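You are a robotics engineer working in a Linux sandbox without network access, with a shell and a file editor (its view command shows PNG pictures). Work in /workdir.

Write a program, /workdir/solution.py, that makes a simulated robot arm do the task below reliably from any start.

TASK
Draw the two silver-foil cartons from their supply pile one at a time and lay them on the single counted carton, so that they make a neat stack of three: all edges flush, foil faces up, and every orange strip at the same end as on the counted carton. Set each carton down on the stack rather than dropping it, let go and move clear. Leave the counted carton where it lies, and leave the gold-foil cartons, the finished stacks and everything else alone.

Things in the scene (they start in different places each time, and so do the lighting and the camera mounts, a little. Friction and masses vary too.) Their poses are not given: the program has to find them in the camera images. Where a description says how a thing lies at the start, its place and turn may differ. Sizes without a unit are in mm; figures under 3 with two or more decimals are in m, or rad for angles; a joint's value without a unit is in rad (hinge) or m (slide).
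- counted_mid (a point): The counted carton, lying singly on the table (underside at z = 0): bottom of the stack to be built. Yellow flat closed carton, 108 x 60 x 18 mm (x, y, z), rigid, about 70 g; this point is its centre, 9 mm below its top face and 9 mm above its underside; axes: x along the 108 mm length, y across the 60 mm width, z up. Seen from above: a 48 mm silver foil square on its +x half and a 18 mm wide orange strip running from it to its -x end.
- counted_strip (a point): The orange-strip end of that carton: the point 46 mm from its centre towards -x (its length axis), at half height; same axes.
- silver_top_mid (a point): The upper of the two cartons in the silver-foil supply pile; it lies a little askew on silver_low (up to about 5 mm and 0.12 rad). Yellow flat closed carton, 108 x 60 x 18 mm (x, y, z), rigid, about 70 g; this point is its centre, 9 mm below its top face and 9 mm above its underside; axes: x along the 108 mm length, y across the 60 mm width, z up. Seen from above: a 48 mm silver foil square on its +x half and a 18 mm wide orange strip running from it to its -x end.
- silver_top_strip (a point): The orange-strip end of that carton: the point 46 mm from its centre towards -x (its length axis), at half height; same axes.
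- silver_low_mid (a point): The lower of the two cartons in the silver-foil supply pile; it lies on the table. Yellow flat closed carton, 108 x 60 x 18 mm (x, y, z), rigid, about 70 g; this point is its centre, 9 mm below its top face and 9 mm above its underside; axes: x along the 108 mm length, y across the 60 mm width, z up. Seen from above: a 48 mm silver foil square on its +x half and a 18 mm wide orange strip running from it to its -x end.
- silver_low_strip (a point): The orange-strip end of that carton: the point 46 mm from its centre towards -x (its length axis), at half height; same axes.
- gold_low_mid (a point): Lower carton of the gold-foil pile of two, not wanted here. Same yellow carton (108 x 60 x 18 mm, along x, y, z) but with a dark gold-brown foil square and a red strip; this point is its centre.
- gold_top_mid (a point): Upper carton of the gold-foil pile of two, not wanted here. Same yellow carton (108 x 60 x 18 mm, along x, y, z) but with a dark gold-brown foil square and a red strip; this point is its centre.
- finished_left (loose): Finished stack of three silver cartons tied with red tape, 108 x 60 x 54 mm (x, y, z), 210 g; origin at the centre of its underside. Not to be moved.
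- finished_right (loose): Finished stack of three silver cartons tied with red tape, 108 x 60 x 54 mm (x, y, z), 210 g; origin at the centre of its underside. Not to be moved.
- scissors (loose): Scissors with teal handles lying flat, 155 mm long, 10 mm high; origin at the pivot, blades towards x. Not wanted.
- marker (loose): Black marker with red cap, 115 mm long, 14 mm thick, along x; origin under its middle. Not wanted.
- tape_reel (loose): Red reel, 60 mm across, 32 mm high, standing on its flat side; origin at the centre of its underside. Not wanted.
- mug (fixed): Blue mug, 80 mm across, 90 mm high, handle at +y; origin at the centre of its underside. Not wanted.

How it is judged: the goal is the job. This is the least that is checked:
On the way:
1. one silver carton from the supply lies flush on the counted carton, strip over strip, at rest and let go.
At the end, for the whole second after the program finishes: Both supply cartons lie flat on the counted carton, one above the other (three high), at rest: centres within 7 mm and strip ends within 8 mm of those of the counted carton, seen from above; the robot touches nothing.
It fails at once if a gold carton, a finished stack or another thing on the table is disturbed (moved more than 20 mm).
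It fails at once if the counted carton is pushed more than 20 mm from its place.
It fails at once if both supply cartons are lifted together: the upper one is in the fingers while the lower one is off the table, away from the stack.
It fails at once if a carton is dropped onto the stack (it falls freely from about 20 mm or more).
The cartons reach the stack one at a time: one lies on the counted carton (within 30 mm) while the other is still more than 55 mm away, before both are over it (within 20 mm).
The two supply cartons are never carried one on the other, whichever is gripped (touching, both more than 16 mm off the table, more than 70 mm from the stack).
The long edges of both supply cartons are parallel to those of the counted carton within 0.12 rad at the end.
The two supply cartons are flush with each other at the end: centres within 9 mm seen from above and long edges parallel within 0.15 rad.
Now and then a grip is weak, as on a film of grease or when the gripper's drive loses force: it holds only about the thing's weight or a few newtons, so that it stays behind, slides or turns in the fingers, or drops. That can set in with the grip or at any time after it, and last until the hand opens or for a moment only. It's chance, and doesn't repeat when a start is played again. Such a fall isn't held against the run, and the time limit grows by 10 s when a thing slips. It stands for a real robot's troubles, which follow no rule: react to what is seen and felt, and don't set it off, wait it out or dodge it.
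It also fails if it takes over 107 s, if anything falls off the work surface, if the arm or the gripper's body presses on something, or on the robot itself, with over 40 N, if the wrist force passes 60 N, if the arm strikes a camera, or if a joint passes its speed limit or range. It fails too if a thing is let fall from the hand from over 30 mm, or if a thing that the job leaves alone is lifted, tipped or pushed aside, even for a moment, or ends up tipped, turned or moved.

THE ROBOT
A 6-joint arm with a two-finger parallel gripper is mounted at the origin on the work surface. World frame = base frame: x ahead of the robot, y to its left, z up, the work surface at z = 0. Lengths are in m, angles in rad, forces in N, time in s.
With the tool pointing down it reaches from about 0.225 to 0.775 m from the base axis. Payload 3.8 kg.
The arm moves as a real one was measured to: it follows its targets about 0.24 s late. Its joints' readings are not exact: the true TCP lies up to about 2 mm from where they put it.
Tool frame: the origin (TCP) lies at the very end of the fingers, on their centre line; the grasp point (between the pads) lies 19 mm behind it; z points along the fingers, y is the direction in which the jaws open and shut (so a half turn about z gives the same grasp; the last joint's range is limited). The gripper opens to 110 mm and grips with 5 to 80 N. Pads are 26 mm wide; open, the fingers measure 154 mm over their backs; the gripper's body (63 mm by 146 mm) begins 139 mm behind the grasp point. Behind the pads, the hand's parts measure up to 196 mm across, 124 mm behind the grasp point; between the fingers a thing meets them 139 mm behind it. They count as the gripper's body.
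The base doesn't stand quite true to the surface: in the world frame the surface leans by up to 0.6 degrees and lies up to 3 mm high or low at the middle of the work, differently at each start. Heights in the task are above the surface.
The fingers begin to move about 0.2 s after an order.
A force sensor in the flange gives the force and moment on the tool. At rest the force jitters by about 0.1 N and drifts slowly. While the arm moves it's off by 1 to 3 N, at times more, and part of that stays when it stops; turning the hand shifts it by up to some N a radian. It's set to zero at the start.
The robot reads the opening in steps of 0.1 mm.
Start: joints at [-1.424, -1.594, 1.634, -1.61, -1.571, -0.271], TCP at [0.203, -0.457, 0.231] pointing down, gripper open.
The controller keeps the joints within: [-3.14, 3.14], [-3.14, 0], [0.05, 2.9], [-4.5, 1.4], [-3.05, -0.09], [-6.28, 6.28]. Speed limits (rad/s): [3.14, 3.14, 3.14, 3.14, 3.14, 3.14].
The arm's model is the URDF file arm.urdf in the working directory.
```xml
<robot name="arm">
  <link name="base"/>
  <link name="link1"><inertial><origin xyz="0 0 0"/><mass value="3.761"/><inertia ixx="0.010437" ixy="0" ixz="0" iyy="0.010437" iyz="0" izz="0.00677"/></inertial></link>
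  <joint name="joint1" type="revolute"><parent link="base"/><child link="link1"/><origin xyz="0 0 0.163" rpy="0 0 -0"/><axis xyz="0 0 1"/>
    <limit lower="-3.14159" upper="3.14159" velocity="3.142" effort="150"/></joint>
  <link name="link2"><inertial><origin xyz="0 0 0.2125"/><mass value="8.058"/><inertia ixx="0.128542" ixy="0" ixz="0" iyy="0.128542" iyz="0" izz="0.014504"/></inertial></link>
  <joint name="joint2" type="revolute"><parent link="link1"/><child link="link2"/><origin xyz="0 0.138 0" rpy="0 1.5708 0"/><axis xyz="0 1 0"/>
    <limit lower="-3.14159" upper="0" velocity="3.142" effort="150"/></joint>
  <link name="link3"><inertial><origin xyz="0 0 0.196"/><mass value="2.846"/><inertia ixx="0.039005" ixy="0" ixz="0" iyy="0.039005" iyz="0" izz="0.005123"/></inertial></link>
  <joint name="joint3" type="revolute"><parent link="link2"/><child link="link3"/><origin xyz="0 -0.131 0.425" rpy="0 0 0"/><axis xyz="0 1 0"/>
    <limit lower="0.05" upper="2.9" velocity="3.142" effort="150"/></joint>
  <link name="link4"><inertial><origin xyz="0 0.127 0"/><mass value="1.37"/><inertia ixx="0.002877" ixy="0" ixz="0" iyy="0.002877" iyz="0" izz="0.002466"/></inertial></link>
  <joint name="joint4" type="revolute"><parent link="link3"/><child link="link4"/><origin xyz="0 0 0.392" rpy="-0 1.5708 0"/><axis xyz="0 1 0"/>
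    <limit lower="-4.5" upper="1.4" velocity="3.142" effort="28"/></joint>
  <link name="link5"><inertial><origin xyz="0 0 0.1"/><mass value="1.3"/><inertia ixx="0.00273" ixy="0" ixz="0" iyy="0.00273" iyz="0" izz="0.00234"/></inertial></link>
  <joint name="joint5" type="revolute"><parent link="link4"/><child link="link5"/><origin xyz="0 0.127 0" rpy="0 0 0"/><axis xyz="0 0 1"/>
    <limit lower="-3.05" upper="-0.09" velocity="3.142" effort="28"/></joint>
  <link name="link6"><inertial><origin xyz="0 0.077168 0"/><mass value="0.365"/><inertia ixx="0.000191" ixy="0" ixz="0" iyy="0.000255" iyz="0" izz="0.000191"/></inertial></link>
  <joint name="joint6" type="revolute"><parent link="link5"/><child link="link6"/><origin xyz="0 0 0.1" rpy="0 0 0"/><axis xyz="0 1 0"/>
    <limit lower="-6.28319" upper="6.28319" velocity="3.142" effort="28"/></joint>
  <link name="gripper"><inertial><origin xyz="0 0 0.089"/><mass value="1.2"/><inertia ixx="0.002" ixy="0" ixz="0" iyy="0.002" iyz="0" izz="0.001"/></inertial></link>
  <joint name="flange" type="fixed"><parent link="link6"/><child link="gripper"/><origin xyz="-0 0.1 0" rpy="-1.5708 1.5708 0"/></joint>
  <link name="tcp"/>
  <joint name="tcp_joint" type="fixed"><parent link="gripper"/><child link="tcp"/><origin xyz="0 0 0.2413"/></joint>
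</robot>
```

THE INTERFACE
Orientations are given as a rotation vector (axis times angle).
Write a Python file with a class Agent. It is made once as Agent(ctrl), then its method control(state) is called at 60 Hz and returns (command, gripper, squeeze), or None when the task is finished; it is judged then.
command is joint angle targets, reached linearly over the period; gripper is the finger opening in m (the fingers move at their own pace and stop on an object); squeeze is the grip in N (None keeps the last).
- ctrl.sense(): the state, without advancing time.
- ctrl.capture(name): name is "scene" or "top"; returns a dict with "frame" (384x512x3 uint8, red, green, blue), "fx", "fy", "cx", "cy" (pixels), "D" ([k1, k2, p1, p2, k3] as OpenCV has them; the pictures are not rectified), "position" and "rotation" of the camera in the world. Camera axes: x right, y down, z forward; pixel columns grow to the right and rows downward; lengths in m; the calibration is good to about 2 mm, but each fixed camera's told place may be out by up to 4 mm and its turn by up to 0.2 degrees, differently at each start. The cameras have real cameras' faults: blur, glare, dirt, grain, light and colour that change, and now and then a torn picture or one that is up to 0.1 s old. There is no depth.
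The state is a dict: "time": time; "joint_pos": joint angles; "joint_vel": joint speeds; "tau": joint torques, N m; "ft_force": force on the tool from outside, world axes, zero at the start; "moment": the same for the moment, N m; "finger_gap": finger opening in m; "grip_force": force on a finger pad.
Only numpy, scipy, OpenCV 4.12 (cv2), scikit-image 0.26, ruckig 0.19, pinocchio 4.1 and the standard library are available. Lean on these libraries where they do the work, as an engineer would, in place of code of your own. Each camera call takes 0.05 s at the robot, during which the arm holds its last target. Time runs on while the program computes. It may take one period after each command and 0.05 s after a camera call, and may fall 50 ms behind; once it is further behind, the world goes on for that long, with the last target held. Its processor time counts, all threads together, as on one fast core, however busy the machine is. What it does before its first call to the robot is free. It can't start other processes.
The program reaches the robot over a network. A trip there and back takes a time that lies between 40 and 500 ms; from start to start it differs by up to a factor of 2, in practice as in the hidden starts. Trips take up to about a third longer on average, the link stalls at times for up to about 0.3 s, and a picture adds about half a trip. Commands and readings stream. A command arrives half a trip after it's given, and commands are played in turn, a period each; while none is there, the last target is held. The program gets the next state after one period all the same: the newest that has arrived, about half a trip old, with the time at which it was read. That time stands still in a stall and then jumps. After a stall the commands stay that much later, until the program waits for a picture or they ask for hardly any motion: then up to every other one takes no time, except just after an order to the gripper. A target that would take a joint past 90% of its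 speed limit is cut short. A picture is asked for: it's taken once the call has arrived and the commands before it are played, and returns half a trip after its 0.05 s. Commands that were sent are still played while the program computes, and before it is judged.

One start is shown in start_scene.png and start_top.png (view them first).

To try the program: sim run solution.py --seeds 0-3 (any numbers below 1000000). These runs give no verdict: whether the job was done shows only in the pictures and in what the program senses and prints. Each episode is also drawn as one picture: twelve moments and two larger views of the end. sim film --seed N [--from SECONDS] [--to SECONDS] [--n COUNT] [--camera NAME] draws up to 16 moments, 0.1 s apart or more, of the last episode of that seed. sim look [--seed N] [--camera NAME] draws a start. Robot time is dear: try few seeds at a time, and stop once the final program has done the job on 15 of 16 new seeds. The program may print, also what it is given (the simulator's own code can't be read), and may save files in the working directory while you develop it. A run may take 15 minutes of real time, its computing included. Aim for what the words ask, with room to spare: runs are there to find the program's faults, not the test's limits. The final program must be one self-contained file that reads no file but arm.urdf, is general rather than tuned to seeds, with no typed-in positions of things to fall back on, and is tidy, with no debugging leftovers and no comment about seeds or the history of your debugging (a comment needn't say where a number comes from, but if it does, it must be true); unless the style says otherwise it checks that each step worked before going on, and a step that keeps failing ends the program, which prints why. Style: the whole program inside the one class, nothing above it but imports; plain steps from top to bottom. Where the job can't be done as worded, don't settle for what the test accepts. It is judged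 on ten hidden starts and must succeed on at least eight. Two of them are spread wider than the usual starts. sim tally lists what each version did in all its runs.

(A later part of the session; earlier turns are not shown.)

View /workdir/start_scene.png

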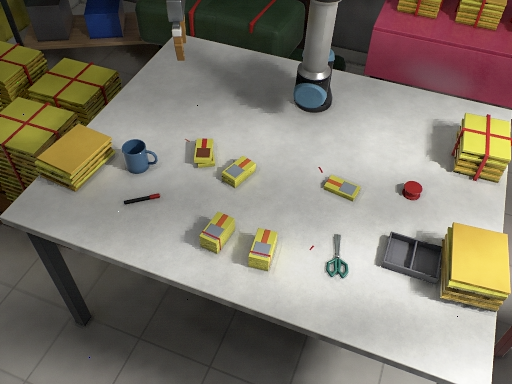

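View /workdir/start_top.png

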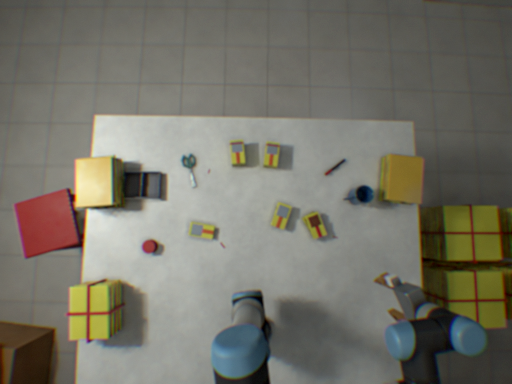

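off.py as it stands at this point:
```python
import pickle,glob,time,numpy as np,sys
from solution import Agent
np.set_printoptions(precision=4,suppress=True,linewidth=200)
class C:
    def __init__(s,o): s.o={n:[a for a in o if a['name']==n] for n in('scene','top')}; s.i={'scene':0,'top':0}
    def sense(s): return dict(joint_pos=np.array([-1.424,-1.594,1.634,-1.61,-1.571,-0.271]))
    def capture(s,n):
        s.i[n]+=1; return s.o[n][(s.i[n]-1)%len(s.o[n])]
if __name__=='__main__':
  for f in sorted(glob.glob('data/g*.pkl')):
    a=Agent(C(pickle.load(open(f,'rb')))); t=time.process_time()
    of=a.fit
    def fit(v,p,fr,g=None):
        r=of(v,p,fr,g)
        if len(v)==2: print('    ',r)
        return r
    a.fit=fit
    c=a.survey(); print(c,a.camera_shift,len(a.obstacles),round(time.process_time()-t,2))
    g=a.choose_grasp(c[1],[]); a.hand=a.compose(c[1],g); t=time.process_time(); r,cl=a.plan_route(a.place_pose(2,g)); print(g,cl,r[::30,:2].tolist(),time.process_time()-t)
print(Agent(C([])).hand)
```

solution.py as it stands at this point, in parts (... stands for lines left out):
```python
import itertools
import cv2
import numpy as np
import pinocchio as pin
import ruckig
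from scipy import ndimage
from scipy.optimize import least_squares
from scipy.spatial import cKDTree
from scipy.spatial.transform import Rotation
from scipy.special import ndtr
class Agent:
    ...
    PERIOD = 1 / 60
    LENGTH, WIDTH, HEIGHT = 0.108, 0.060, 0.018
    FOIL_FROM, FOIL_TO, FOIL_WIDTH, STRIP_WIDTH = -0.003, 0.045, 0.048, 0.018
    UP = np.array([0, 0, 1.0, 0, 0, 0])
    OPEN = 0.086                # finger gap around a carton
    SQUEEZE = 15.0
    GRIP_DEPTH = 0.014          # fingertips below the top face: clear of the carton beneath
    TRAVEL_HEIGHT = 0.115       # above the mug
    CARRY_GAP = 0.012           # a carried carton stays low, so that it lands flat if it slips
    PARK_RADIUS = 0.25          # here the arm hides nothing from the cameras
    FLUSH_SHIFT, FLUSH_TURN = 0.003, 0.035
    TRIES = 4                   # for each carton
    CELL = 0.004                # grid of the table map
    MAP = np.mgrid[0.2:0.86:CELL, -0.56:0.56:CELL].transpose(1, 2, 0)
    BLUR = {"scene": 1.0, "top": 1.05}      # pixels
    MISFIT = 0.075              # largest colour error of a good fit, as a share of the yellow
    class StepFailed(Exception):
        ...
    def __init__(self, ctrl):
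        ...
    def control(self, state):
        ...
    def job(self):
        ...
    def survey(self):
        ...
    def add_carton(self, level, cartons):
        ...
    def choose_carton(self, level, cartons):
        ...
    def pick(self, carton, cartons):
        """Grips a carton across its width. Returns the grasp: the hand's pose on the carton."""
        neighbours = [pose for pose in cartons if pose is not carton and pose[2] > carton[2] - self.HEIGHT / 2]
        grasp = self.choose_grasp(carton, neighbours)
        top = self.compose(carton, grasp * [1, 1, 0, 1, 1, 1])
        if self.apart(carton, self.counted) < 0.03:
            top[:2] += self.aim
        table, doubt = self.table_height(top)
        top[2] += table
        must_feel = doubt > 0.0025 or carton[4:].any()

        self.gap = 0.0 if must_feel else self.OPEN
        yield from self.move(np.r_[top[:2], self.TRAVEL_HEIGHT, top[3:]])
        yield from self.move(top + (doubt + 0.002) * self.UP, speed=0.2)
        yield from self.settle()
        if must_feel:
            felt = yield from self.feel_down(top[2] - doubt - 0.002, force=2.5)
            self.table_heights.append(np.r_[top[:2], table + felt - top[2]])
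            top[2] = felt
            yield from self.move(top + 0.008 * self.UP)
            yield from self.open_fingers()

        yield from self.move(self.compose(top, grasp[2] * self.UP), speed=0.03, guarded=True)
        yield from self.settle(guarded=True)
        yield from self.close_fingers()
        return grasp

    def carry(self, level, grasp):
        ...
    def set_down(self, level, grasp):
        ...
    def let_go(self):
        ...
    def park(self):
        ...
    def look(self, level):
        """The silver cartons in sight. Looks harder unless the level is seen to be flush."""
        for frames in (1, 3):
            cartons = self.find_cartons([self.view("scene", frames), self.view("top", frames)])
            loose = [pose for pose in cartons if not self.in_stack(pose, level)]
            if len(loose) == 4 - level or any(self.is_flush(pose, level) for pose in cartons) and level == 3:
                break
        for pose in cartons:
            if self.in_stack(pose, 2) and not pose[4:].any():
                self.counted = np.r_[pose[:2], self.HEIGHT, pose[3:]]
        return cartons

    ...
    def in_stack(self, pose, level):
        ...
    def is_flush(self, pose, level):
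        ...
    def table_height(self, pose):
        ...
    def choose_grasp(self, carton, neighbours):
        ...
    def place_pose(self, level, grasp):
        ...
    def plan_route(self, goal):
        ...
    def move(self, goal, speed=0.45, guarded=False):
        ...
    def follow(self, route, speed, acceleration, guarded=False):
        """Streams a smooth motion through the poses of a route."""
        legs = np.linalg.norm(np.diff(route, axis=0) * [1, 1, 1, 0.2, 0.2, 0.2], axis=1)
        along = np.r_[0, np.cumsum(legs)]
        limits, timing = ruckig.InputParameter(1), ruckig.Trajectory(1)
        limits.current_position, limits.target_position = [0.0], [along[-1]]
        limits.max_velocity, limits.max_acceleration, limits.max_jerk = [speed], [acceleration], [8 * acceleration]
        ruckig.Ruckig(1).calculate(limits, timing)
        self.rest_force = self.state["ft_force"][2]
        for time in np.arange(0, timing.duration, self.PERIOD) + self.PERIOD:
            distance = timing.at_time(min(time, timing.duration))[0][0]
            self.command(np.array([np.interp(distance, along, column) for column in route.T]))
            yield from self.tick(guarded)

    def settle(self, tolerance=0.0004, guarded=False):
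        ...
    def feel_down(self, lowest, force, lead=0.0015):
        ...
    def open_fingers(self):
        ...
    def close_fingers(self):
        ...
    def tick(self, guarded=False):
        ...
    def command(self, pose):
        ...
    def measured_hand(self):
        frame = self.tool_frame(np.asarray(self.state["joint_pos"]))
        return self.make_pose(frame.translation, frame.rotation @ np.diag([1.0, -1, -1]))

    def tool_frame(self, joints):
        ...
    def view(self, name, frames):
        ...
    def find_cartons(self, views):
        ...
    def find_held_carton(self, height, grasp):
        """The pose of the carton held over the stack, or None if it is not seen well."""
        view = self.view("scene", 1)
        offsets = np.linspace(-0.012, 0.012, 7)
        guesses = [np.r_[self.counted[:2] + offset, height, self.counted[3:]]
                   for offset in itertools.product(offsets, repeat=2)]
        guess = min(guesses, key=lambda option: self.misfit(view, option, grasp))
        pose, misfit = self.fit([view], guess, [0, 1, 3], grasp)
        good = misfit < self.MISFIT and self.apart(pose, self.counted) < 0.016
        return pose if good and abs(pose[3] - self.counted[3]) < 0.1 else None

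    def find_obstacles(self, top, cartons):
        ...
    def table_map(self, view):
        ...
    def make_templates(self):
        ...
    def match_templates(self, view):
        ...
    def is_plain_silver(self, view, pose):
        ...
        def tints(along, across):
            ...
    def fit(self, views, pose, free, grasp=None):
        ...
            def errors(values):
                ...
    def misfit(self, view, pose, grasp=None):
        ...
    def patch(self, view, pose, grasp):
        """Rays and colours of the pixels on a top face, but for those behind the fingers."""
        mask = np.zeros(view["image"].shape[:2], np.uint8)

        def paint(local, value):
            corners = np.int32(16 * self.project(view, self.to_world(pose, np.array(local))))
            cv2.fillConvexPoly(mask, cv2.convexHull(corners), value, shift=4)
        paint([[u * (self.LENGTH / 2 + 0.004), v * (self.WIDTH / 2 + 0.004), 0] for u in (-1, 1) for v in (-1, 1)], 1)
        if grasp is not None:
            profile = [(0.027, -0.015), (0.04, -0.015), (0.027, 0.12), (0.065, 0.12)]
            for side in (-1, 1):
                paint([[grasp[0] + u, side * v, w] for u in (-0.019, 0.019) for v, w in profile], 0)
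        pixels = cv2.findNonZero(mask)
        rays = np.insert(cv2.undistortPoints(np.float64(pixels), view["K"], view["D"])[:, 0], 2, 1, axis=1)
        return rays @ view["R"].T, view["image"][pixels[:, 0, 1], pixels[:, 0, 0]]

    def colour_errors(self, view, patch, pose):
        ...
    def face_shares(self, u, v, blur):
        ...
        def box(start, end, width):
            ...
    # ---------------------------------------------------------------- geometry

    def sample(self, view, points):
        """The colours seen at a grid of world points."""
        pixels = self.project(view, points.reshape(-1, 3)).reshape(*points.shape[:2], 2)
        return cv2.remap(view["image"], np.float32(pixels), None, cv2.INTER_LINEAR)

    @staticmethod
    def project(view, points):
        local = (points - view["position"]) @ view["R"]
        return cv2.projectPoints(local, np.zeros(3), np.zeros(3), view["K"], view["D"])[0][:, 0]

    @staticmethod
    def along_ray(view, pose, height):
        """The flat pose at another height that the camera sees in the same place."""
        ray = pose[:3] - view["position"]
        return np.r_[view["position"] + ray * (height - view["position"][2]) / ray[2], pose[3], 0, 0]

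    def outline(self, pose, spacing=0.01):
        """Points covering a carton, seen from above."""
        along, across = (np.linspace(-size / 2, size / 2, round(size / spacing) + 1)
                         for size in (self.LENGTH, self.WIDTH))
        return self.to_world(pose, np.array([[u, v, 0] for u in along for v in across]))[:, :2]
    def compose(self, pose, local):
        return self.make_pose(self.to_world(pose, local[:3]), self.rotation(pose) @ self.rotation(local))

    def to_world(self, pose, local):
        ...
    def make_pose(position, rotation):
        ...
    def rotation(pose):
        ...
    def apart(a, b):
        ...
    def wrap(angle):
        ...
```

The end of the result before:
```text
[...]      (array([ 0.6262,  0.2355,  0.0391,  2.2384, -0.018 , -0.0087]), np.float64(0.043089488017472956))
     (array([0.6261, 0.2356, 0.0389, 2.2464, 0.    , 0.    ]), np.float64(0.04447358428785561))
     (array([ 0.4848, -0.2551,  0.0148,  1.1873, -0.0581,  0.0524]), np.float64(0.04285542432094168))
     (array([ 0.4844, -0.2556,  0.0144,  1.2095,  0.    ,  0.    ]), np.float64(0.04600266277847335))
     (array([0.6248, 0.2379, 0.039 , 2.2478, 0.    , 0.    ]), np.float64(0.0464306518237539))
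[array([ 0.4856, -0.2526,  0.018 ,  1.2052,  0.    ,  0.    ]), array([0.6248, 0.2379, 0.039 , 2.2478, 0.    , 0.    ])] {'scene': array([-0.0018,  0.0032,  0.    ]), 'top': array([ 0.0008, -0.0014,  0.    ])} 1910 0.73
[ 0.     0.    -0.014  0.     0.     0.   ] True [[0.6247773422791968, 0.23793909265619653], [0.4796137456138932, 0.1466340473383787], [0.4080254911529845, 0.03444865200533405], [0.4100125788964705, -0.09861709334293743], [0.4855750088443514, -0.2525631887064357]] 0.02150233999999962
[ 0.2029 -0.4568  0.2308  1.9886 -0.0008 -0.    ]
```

```bash
cd /workdir; python - <<'E'
s=open('solution.py').read()
def rep(a,b):
    global s
    assert s.count(a)==1,a
    s=s.replace(a,b)
rep('''        return self.make_pose(self.to_world(pose, local[:3]), self.rotation(pose) @ self.rotation(local))
''','''        """A pose given in the axes of another, in world axes. The yaw keeps its whole turns."""
        roll, pitch, yaw = pin.rpy.matrixToRpy(self.rotation(pose) @ self.rotation(local))
        summed = pose[3] + local[3]
        return np.r_[self.to_world(pose, local[:3]), summed + self.wrap(yaw - summed), pitch, roll]
''')
rep('''    @staticmethod
    def make_pose(position, rotation):
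        roll, pitch, yaw = pin.rpy.matrixToRpy(rotation)
        return np.r_[position, yaw % (2 * np.pi), pitch, roll]

''','')
rep('''        return self.make_pose(frame.translation, frame.rotation @ np.diag([1.0, -1, -1]))
''','''        roll, pitch, yaw = pin.rpy.matrixToRpy(frame.rotation @ np.diag([1.0, -1, -1]))
        return np.r_[frame.translation, yaw % (2 * np.pi), pitch, roll]
''')
rep('''        if self.apart(carton, self.counted) < 0.03:
''','''        top[3] %= 2 * np.pi
        if self.apart(carton, self.counted) < 0.03:
''')
rep('[1, 1, 1, 0.2, 0.2, 0.2]','[1, 1, 1, 0.23, 0.23, 0.23]')
rep('''Looks harder unless the level is seen to be flush."""''','''Looks again, harder, if one is not accounted for."""''')
rep('''            if len(loose) == 4 - level or any(self.is_flush(pose, level) for pose in cartons) and level == 3:
''','''            piled = [pose for pose in loose if pose[2] > 1.7 * self.HEIGHT and self.apart(pose, self.counted) > 0.07]
            if len(loose) + len(piled) >= 4 - level:
''')
open('solution.py','w').write(s)
E
cat > devtail.py <<'E'

Base=Agent
import pickle,time as _t
np.set_printoptions(precision=4,suppress=True,linewidth=200)
class Ctl:
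    def __init__(s,c): s.c=c; s.shots=[]
    def sense(s): return s.c.sense()
    def capture(s,n):
        d=s.c.capture(n); s.shots.append(dict(d,name=n,t=s.c.sense()['time'])); return d
class Agent(Base):
    def __init__(s,c):
        s.log=[]; s.held=[]; super().__init__(Ctl(c))
    def p(s,*a): print(f"{s.ctrl.sense()['time']:6.1f}",*a)
    def control(s,st):
        r=super().control(st)
        s.log.append(np.r_[st['time'],s.hand,s.measured_hand(),st['ft_force'],st['finger_gap'],st['grip_force'],s.gap])
        if r is None:
            n=f'data/r{_t.time_ns()}.pkl'; print(n); pickle.dump((s.log,s.ctrl.shots,s.held,s.camera_shift),open(n,'wb'))
        return r
    def survey(s):
        r=super().survey(); s.p('survey',r); return r
    def look(s,l):
        r=super().look(l); s.p('look',[(np.r_[(p[:2]-s.counted[:2])*1000,p[2]*1000].round(1).tolist(),np.r_[s.wrap(p[3]-s.counted[3]),p[4:]].round(3).tolist()) for p in r]); return r
    def feel_down(s,*a,**k):
        t=s.state['time']; z=s.hand[2]; r=yield from super().feel_down(*a,**k); s.p(f"felt {r*1000:.1f} from {z*1000:.1f} took {s.state['time']-t:.1f}"); return r
    def close_fingers(s):
        yield from super().close_fingers(); s.p('grip',s.state['finger_gap'],round(s.state['grip_force'],1))
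    def plan_route(s,g):
        r=super().plan_route(g)
        if not r[1]: s.p('ROUTE NOT CLEAR')
        return r
    def fit(s,v,p,f,g=None):
        r=super().fit(v,p,f,g); s.last=r; return r
    def find_held_carton(s,h,g):
        r=super().find_held_carton(h,g); s.held.append((len(s.ctrl.shots)-1,h,g,s.counted,s.last[0]))
        s.p('held',r is not None,((s.last[0]-s.counted)[[0,1,3]]*1000).round(1),round(s.last[1],3)); return r
E
cat > mk.sh <<'E'
cat solution.py devtail.py $1 > dev.py
E
sh mk.sh; sim run dev.py --seeds 0-2
```

```text
seed 0: ran (78.28 s, 2.86 s of it while the program computed)
  peaks (forces smoothed over 0.04 s; joint_speed as a share of its limit): {'wrist_N': 10.4, 'joint_speed': 0.6}
  printed:
       2.9 survey [array([ 0.5738, -0.2605,  0.018 ,  2.9272,  0.    ,  0.    ]), array([ 0.541 , -0.0537,  0.0364, -0.0605,  0.    ,  0.    ])]
       8.7 felt 39.2 from 46.4 took 2.7
      11.9 grip 0.05819 15.0
      19.5 felt 24.3 from 32.4 took 3.0
      20.6 held False [ -4.2   3.2 -76. ] 0.119
      21.8 felt 24.3 from 26.3 took 1.6
      26.3 look [([-30.5, 205.1, 18.2], [3.126, 0.0, 0.0]), ([-3.9, 1.2, 35.7], [-0.003, 0.0, 0.0])]
    Level 2 does not lie flush yet.
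      32.6 grip 0.05819 15.0
      36.2 felt 24.0 from 29.3 took 2.1
      37.2 held False [ -1.3   0.7 -18.5] 0.102
      38.4 felt 24.0 from 26.0 took 1.6
      42.8 look [([-30.4, 205.2, 18.1], [3.129, 0.0, 0.0]), ([0.3, 0.1, 36.0], [0.006, 0.0, 0.0])]
      47.7 grip 0.05819 15.0
      54.9 felt 42.2 from 47.0 took 2.0
      55.9 held False [ -5.4   2.5 -70.3] 0.117
      57.1 felt 42.2 from 44.2 took 1.6
      61.3 look [([-3.9, 1.1, 54.1], [0.004, 0.0, 0.0])]
    Level 3 does not lie flush yet.
      67.0 grip 0.05819 15.0
      70.3 felt 42.2 from 47.2 took 1.9
      71.4 held False [ -0.9   1.2 -69.7] 0.112
      72.6 felt 42.2 from 44.2 took 1.6
      76.9 look [([0.1, -0.1, 53.6], [0.0, 0.0, 0.0])]
    Done: the stack is three high and flush.
    data/r1799222346737802606.pkl
seed 1: ran (48.68 s, 1.72 s of it while the program computed)
  peaks (forces smoothed over 0.04 s; joint_speed as a share of its limit): {'wrist_N': 12.65, 'joint_speed': 0.55}
  printed:
       3.3 survey [array([0.4451, 0.085 , 0.018 , 2.9021, 0.    , 0.    ]), array([ 0.4293, -0.1993,  0.0354,  4.3057,  0.    ,  0.    ])]
       9.8 felt 38.0 from 45.4 took 3.2
      13.2 grip 0.05808 15.0
      20.3 felt 24.2 from 33.1 took 3.6
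      21.5 held True [-8.8  6.7 22.3] 0.037
      24.2 felt 24.1 from 26.2 took 1.5
      28.4 look [([0.3, 0.6, 35.3], [-0.013, 0.0, 0.0]), ([-14.0, -283.0, 17.7], [1.413, 0.0, 0.0])]
      33.6 grip 0.05808 15.0
      39.8 felt 42.5 from 47.3 took 2.2
      41.1 held True [ 0.2  0.5 10.5] 0.034
      43.2 felt 42.5 from 44.5 took 1.5
      47.2 look [([-0.3, 0.1, 53.3], [0.001, 0.0, 0.0])]
    Done: the stack is three high and flush.
    data/r1799222317448796292.pkl
seed 2: ran (77.84 s, 3.37 s of it while the program computed)
  peaks (forces smoothed over 0.04 s; joint_speed as a share of its limit): {'wrist_N': 11.28, 'joint_speed': 0.62}
  printed:
       3.3 survey [array([0.5114, 0.283 , 0.018 , 5.3838, 0.    , 0.    ]), array([ 0.6524, -0.0092,  0.0331,  2.6768,  0.    ,  0.    ])]
       9.6 felt 36.3 from 43.1 took 2.9
      13.1 grip 0.05808 15.0
      21.6 felt 24.4 from 34.1 took 3.9
      22.9 held False [ 8.4 -3.6 48.8] 0.104
      24.2 felt 24.4 from 26.4 took 1.9
      28.8 look [([3.7, 0.2, 35.8], [0.009, 0.0, 0.0]), ([141.4, -293.2, 15.3], [-2.896, 0.0, 0.0])]
    Level 2 does not lie flush yet.
      34.9 grip 0.05808 15.0
      38.8 felt 24.1 from 29.4 took 2.4
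      40.0 held False [  7.5  -4.2 120.9] 0.116
      41.4 felt 24.2 from 26.1 took 1.8
      46.0 look [([2.3, 2.1, 35.9], [0.006, 0.0, 0.0]), ([141.5, -293.2, 15.6], [-2.895, 0.0, 0.0])]
    Level 2 does not lie flush yet.
      51.0 grip 0.05808 15.0
      54.7 felt 24.2 from 29.1 took 2.2
      55.9 held False [  6.2  -2.7 106.6] 0.125
      57.4 felt 24.0 from 26.2 took 1.9
      61.9 look [([141.6, -293.1, 15.7], [-2.893, 0.0, 0.0]), ([2.3, 2.1, 36.0], [0.007, 0.0, 0.0])]
    Level 2 does not lie flush yet.
      66.8 grip 0.05808 15.0
    Level 2: felt no contact where one was expected.
      76.4 look [([-4.7, -3.5, 35.8], [0.014, 0.0, 0.0]), ([141.4, -293.2, 15.4], [-2.895, 0.0, 0.0])]
    Level 2 does not lie flush yet.
    Stopped: level 2 was not flush after 4 tries.
    data/r1799222343688221748.pkl
seed 0 drawn, picture: /workdir/pics/film_10_0.png
seed 1 drawn, picture: /workdir/pics/film_10_1.png
seed 2 drawn, picture: /workdir/pics/film_10_2.png
3 run
```

```bash
cd /workdir; cat > held.py <<'E'
from off import *
import cv2
tiles=[]
for f in sorted(glob.glob('data/r*.pkl'))[int(sys.argv[1]) if len(sys.argv)>1 else 0:]:
    log,shots,held,cs=pickle.load(open(f,'rb'))
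    for i,h,g,cnt,seen in held[:2]:
        a=Agent(C([shots[i]])); a.camera_shift=cs; a.counted=cnt
        v=a.view('scene',1); c=a.project(v,seen[None,:3])[0].astype(int)
        im=shots[i]['frame'][c[1]-32:c[1]+18,c[0]-25:c[0]+25,::-1]; im=cv2.resize(im,None,fx=8,fy=8,interpolation=cv2.INTER_CUBIC)
        rays,_=a.patch(v,seen,g); px=a.project(v,v['position']+rays)
        for p in px: cv2.circle(im,tuple(np.int32((p-c+[25.5,32.5])*8).tolist()),1,(255,0,0),-1)
        tiles.append(im)
while len(tiles)%4: tiles.append(tiles[0]*0)
cv2.imwrite('m1.png',np.vstack([np.hstack(tiles[i:i+4]) for i in range(0,len(tiles),4)]))
E
python held.py
```

View /workdir/m1.png

View /workdir/pics/film_10_2.png

```text
[ 0.2029 -0.4568  0.2308  1.9886 -0.0008 -0.    ]
```

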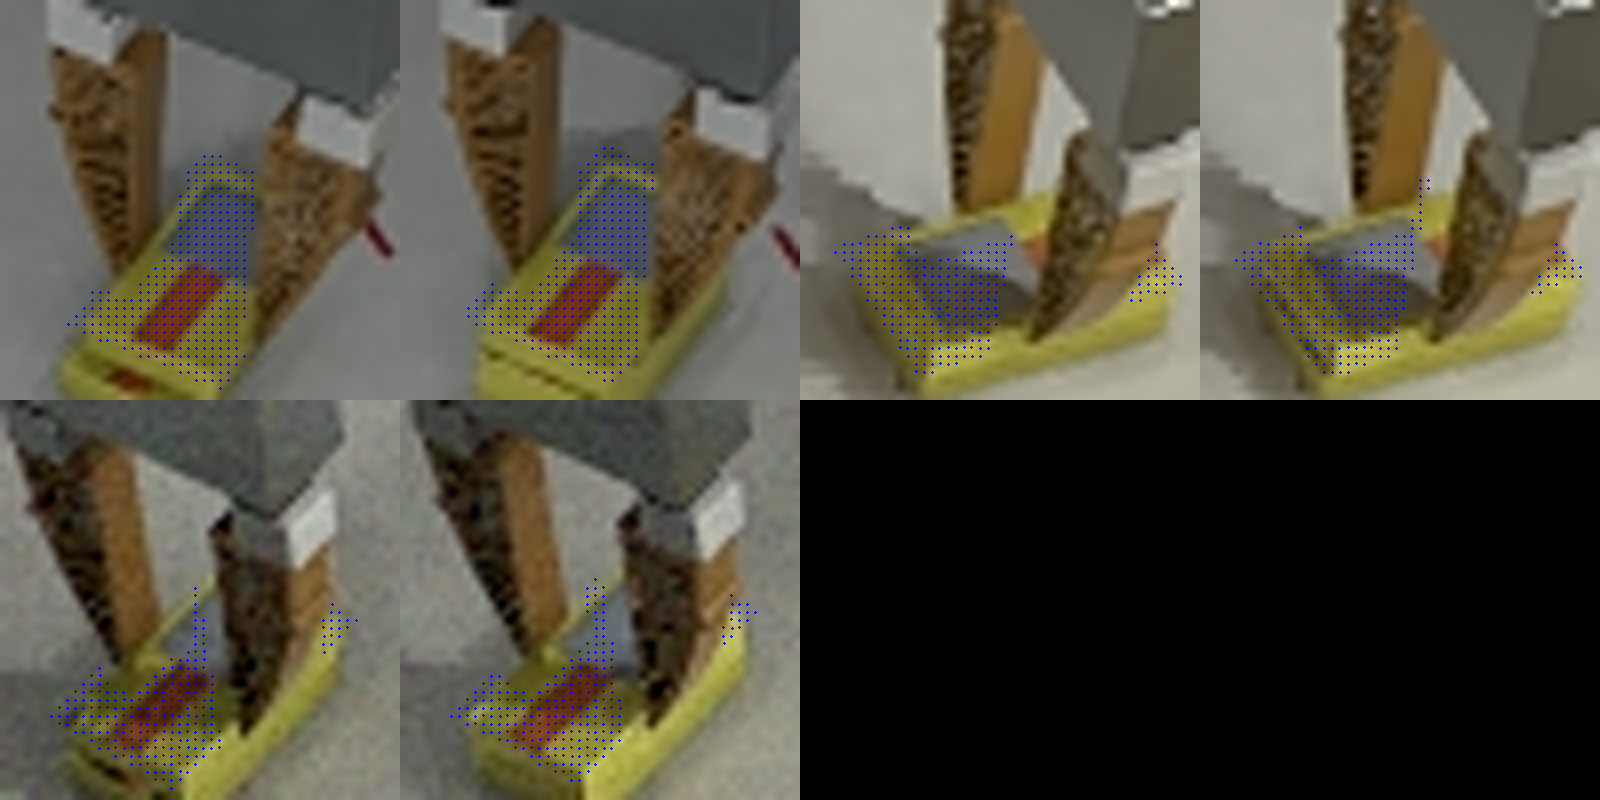

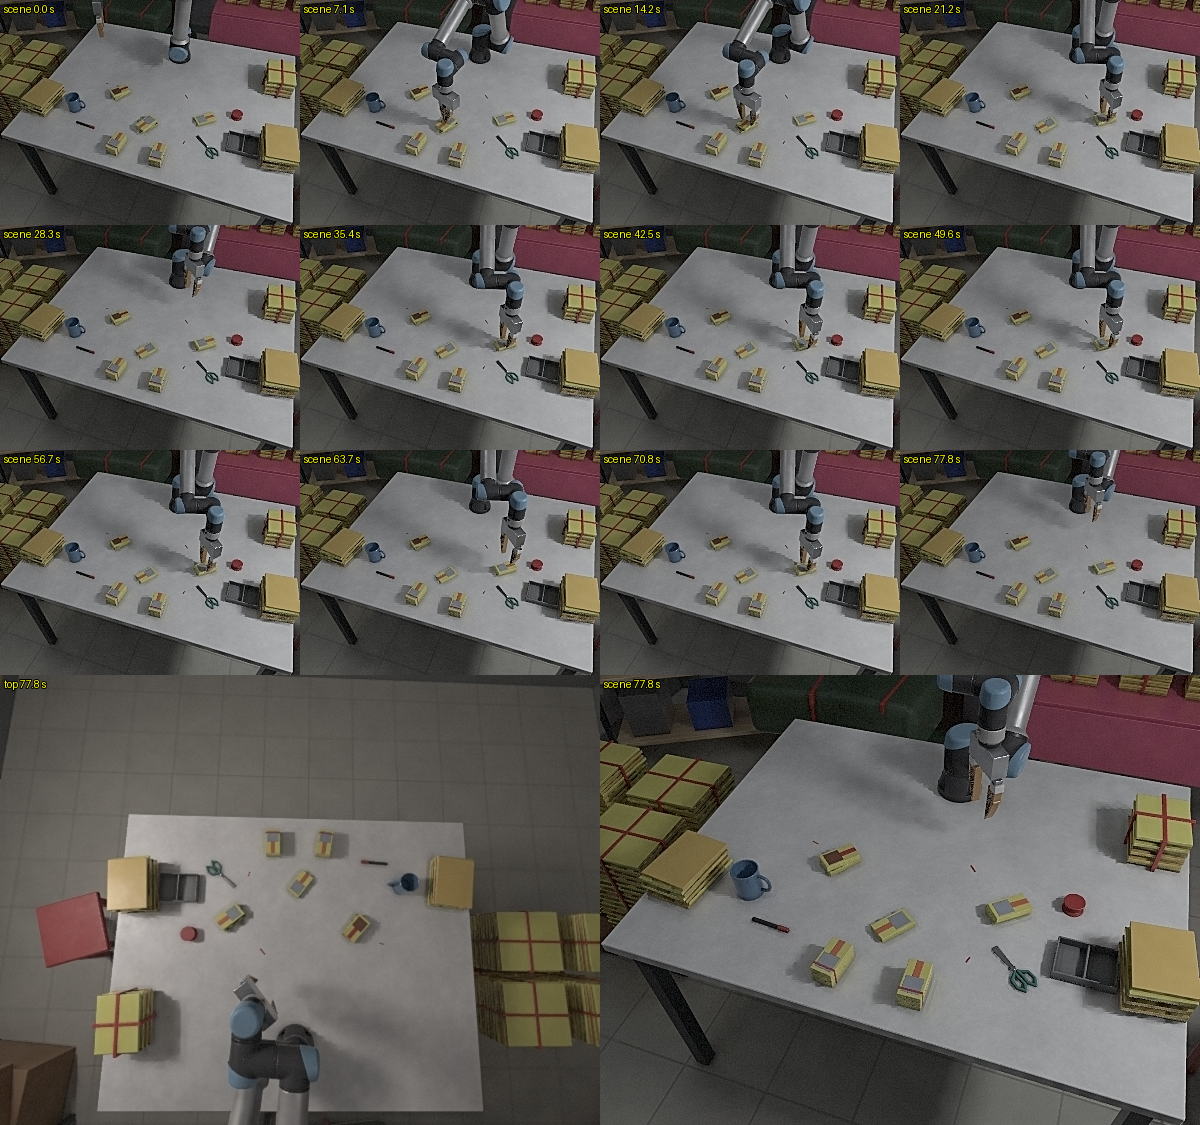

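```bash
cd /workdir; python - <<'E'
s=open('solution.py').read()
def rep(a,b):
    global s
    assert s.count(a)==1,a
    s=s.replace(a,b)
rep('''        view = self.view("scene", 1)
''','''        view = self.view("scene", 1)
        view["image"] *= 100 / (view["image"].mean(axis=2, keepdims=True) + 1)     # removes the hand's shadow
''')
rep('guess, [0, 1, 3], grasp)','guess, [0, 1], grasp)')
rep('''        good = misfit < self.MISFIT and self.apart(pose, self.counted) < 0.016
        return pose if good and abs(pose[3] - self.counted[3]) < 0.1 else None
''','''        return pose if misfit < self.MISFIT and self.apart(pose, self.counted) < 0.018 else None
''')
rep('[(0.027, -0.015), (0.04, -0.015), (0.027, 0.12), (0.065, 0.12)]','[(0.027, -0.015), (0.036, -0.015), (0.027, 0.12), (0.075, 0.075)]')
rep('(-0.019, 0.019)','(-0.018, 0.018)')
open('solution.py','w').write(s)
E
cat > held2.py <<'E'
from off import *
for f in sorted(glob.glob('data/r*.pkl')):
    log,shots,held,cs=pickle.load(open(f,'rb')); print(f)
    for i,h,g,cnt,seen in held:
        a=Agent(C([shots[i]])); a.camera_shift=cs; a.counted=cnt
        of=a.fit
        def fit(*x):
            r=of(*x); print('  ',((r[0]-cnt)[:2]*1000).round(1),round(r[1],3)); return r
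        a.fit=fit; a.find_held_carton(h,g)
l=np.array(pickle.load(open('data/r1799222343688221748.pkl','rb'))[0]); np.set_printoptions(precision=1)
l=l[(l[:,0]>65.5)&(l[:,0]<73.5)]
for r in l[::10]: print(r[0],r[1:4]*1000,r[7:10]*1000,r[13:16],round(r[16]*1000,1),round(r[17],1))
E
python held2.py
```

```text
[ 0.2029 -0.4568  0.2308  1.9886 -0.0008 -0.    ]
data/r1799222317448796292.pkl
   [-7.8  7.3] 0.021
   [1.  0.7] 0.023
data/r1799222343688221748.pkl
   [1.4 0.6] 0.027
   [-0.6  2.1] 0.029
   [-0.6  2.3] 0.029
data/r1799222346737802606.pkl
   [-2.9  1.5] 0.033
   [1.  0.5] 0.025
   [-3.2  1.4] 0.034
   [0.7 0.7] 0.028
65.5083 [513.7 285.1  24.1] [513.7 285.1  28.9] [-0.2  0.7 -0.1] 86.0 0.0
65.6667 [513.7 285.1  24.1] [513.6 285.1  25.7] [0.1 0.5 0.1] 86.0 0.0
65.8417 [513.7 285.1  24.1] [513.6 285.1  24.5] [ 0.4  0.5 -0.2] 86.0 0.0
65.9583 [513.7 285.1  24.1] [513.7 285.1  24.3] [ 0.3  0.6 -0.2] 86.0 0.0
66.1583 [513.7 285.1  24.1] [513.7 285.1  24.2] [ 0.6  1.  -0.3] 86.0 0.0
66.325 [513.7 285.1  24.1] [513.7 285.1  24.1] [ 0.4  0.9 -0.1] 85.7 0.0
66.5083 [513.7 285.1  24.1] [513.7 285.1  24.1] [ 0.1  0.6 -0.1] 73.8 0.0
66.6667 [513.7 285.1  24.1] [513.7 285.1  24.1] [ 0.2  0.6 -0.7] 58.2 15.7
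66.8333 [513.7 285.1  24.4] [513.7 285.1  24.1] [ 0.4  1.1 -0. ] 58.1 15.0
67.0083 [513.7 285.1  34.1] [513.7 285.1  24.1] [ 0.5  1.  -0.5] 58.1 15.0
67.175 [513.6 285.1  36.2] [513.7 285.1  24.1] [ 0.   1.1 -0.6] 58.1 15.0
67.3333 [511.6 283.2  36.2] [513.5 285.1  25.8] [ 0.7  0.6 -1.9] 58.1 15.0
67.5 [511.4 283.   35. ] [513.7 285.1  31.8] [-0.7  1.4 -1.1] 58.1 15.0
67.6667 [511.4 283.   29.2] [513.4 284.8  34.9] [ 0.2  0.6 -1. ] 58.1 15.0
67.825 [511.4 283.   29.2] [512.2 283.8  35.7] [ 0.1  0.6 -1.3] 58.1 15.0
67.9917 [511.4 283.   29.2] [511.7 283.3  33.8] [-0.   0.6 -0.7] 58.1 15.0
68.1667 [511.4 283.   29.2] [511.4 283.1  30.5] [ 0.5  0.7 -0.5] 58.1 15.0
68.3167 [511.4 283.   29. ] [511.3 283.   29.5] [ 0.8  0.6 -0.9] 58.1 15.0
68.4917 [511.4 283.   28. ] [511.3 283.   29.2] [ 0.4  0.7 -0.6] 58.1 15.0
68.65 [511.4 283.   27.6] [511.3 283.   29.1] [ 0.3  0.9 -0.7] 58.1 15.0
68.825 [511.4 283.   27.2] [511.3 283.   28.7] [ 0.6  1.1 -1.2] 58.1 15.0
69.0083 [511.4 283.   26.6] [511.3 283.   28. ] [ 0.4  0.4 -1.1] 58.1 15.0
69.175 [511.4 283.   26.1] [511.3 283.   27.6] [ 0.7  0.7 -0.9] 58.1 15.0
69.3333 [511.4 283.   25.7] [511.3 283.   27.2] [ 0.3  0.4 -0.3] 58.1 15.0
69.4917 [511.4 283.   25.2] [511.3 283.   26.7] [-0.1  0.7 -0.7] 58.1 15.0
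69.6417 [511.4 283.   24.7] [511.3 283.   26.2] [-0.   0.6 -0.6] 58.1 15.0
69.8083 [511.4 283.   24.3] [511.3 283.   25.8] [ 0.   0.7 -0.4] 58.1 15.0
70.0 [511.4 283.   23.7] [511.3 283.   25.2] [ 0.2  0.1 -0.6] 58.1 15.0
70.125 [511.4 283.   23.4] [511.3 283.   24.9] [ 0.1  0.4 -0.4] 58.1 15.0
70.3333 [511.4 283.   22.7] [511.3 283.   24.2] [ 0.4  0.9 -0. ] 58.1 15.0
70.5 [511.4 283.   22.4] [511.4 283.   23.9] [-0.4  0.7  1.8] 58.2 15.0
70.6417 [511.4 283.   22. ] [511.4 283.   23.5] [-0.7  0.   2. ] 58.2 15.0
70.8167 [511.4 283.   21.5] [511.4 283.   23. ] [0.  0.2 1.9] 58.3 15.0
71.0 [511.4 283.   21. ] [511.4 283.   22.5] [ 0.1 -0.1  2. ] 58.3 15.0
71.1667 [511.4 283.   20.6] [511.5 283.   22.1] [-0.3  0.3  1.9] 58.3 15.0
71.325 [511.4 283.   20.2] [511.5 283.   21.7] [-0.   0.4  1.7] 58.4 15.0
71.5083 [511.4 283.   19.7] [511.5 283.   21.2] [0.  0.3 1.9] 58.4 15.0
71.6667 [511.4 283.   19.3] [511.5 283.   20.8] [-0.2  0.9  1.8] 58.5 15.0
71.8 [511.4 283.   18.9] [511.5 283.   20.4] [-0.4  0.7  2.1] 58.5 15.0
72.0 [511.4 283.   18.7] [511.5 283.   19.9] [-0.5  0.5  2.2] 58.5 15.2
72.15 [511.4 283.   18.7] [511.5 283.   19.5] [-0.2  0.6  3.5] 58.5 15.6
72.325 [511.4 283.   18.7] [511.5 283.1  19.2] [-0.2  0.6  4.3] 58.5 15.5
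72.5 [511.4 283.   18.9] [511.6 283.1  19. ] [0.8 1.4 3.1] 83.3 1.2
72.6667 [511.4 283.   31.2] [511.6 283.1  19. ] [0.7 1.7 3. ] 85.9 1.3
72.8083 [511.4 283.   38.7] [511.6 283.1  19. ] [1.  1.4 3.2] 86.0 1.3
73.0 [511.4 283.   47.8] [511.3 283.   20.9] [ 0.6  0.5 -0.8] 86.0 0.0
73.1583 [511.4 283.   86.2] [511.4 283.   29.7] [ 0.3 -0.   0.2] 86.0 0.0
73.3333 [511.4 283.  113.4] [511.4 283.   36.8] [-0.2  0.5 -1. ] 86.0 0.0
```

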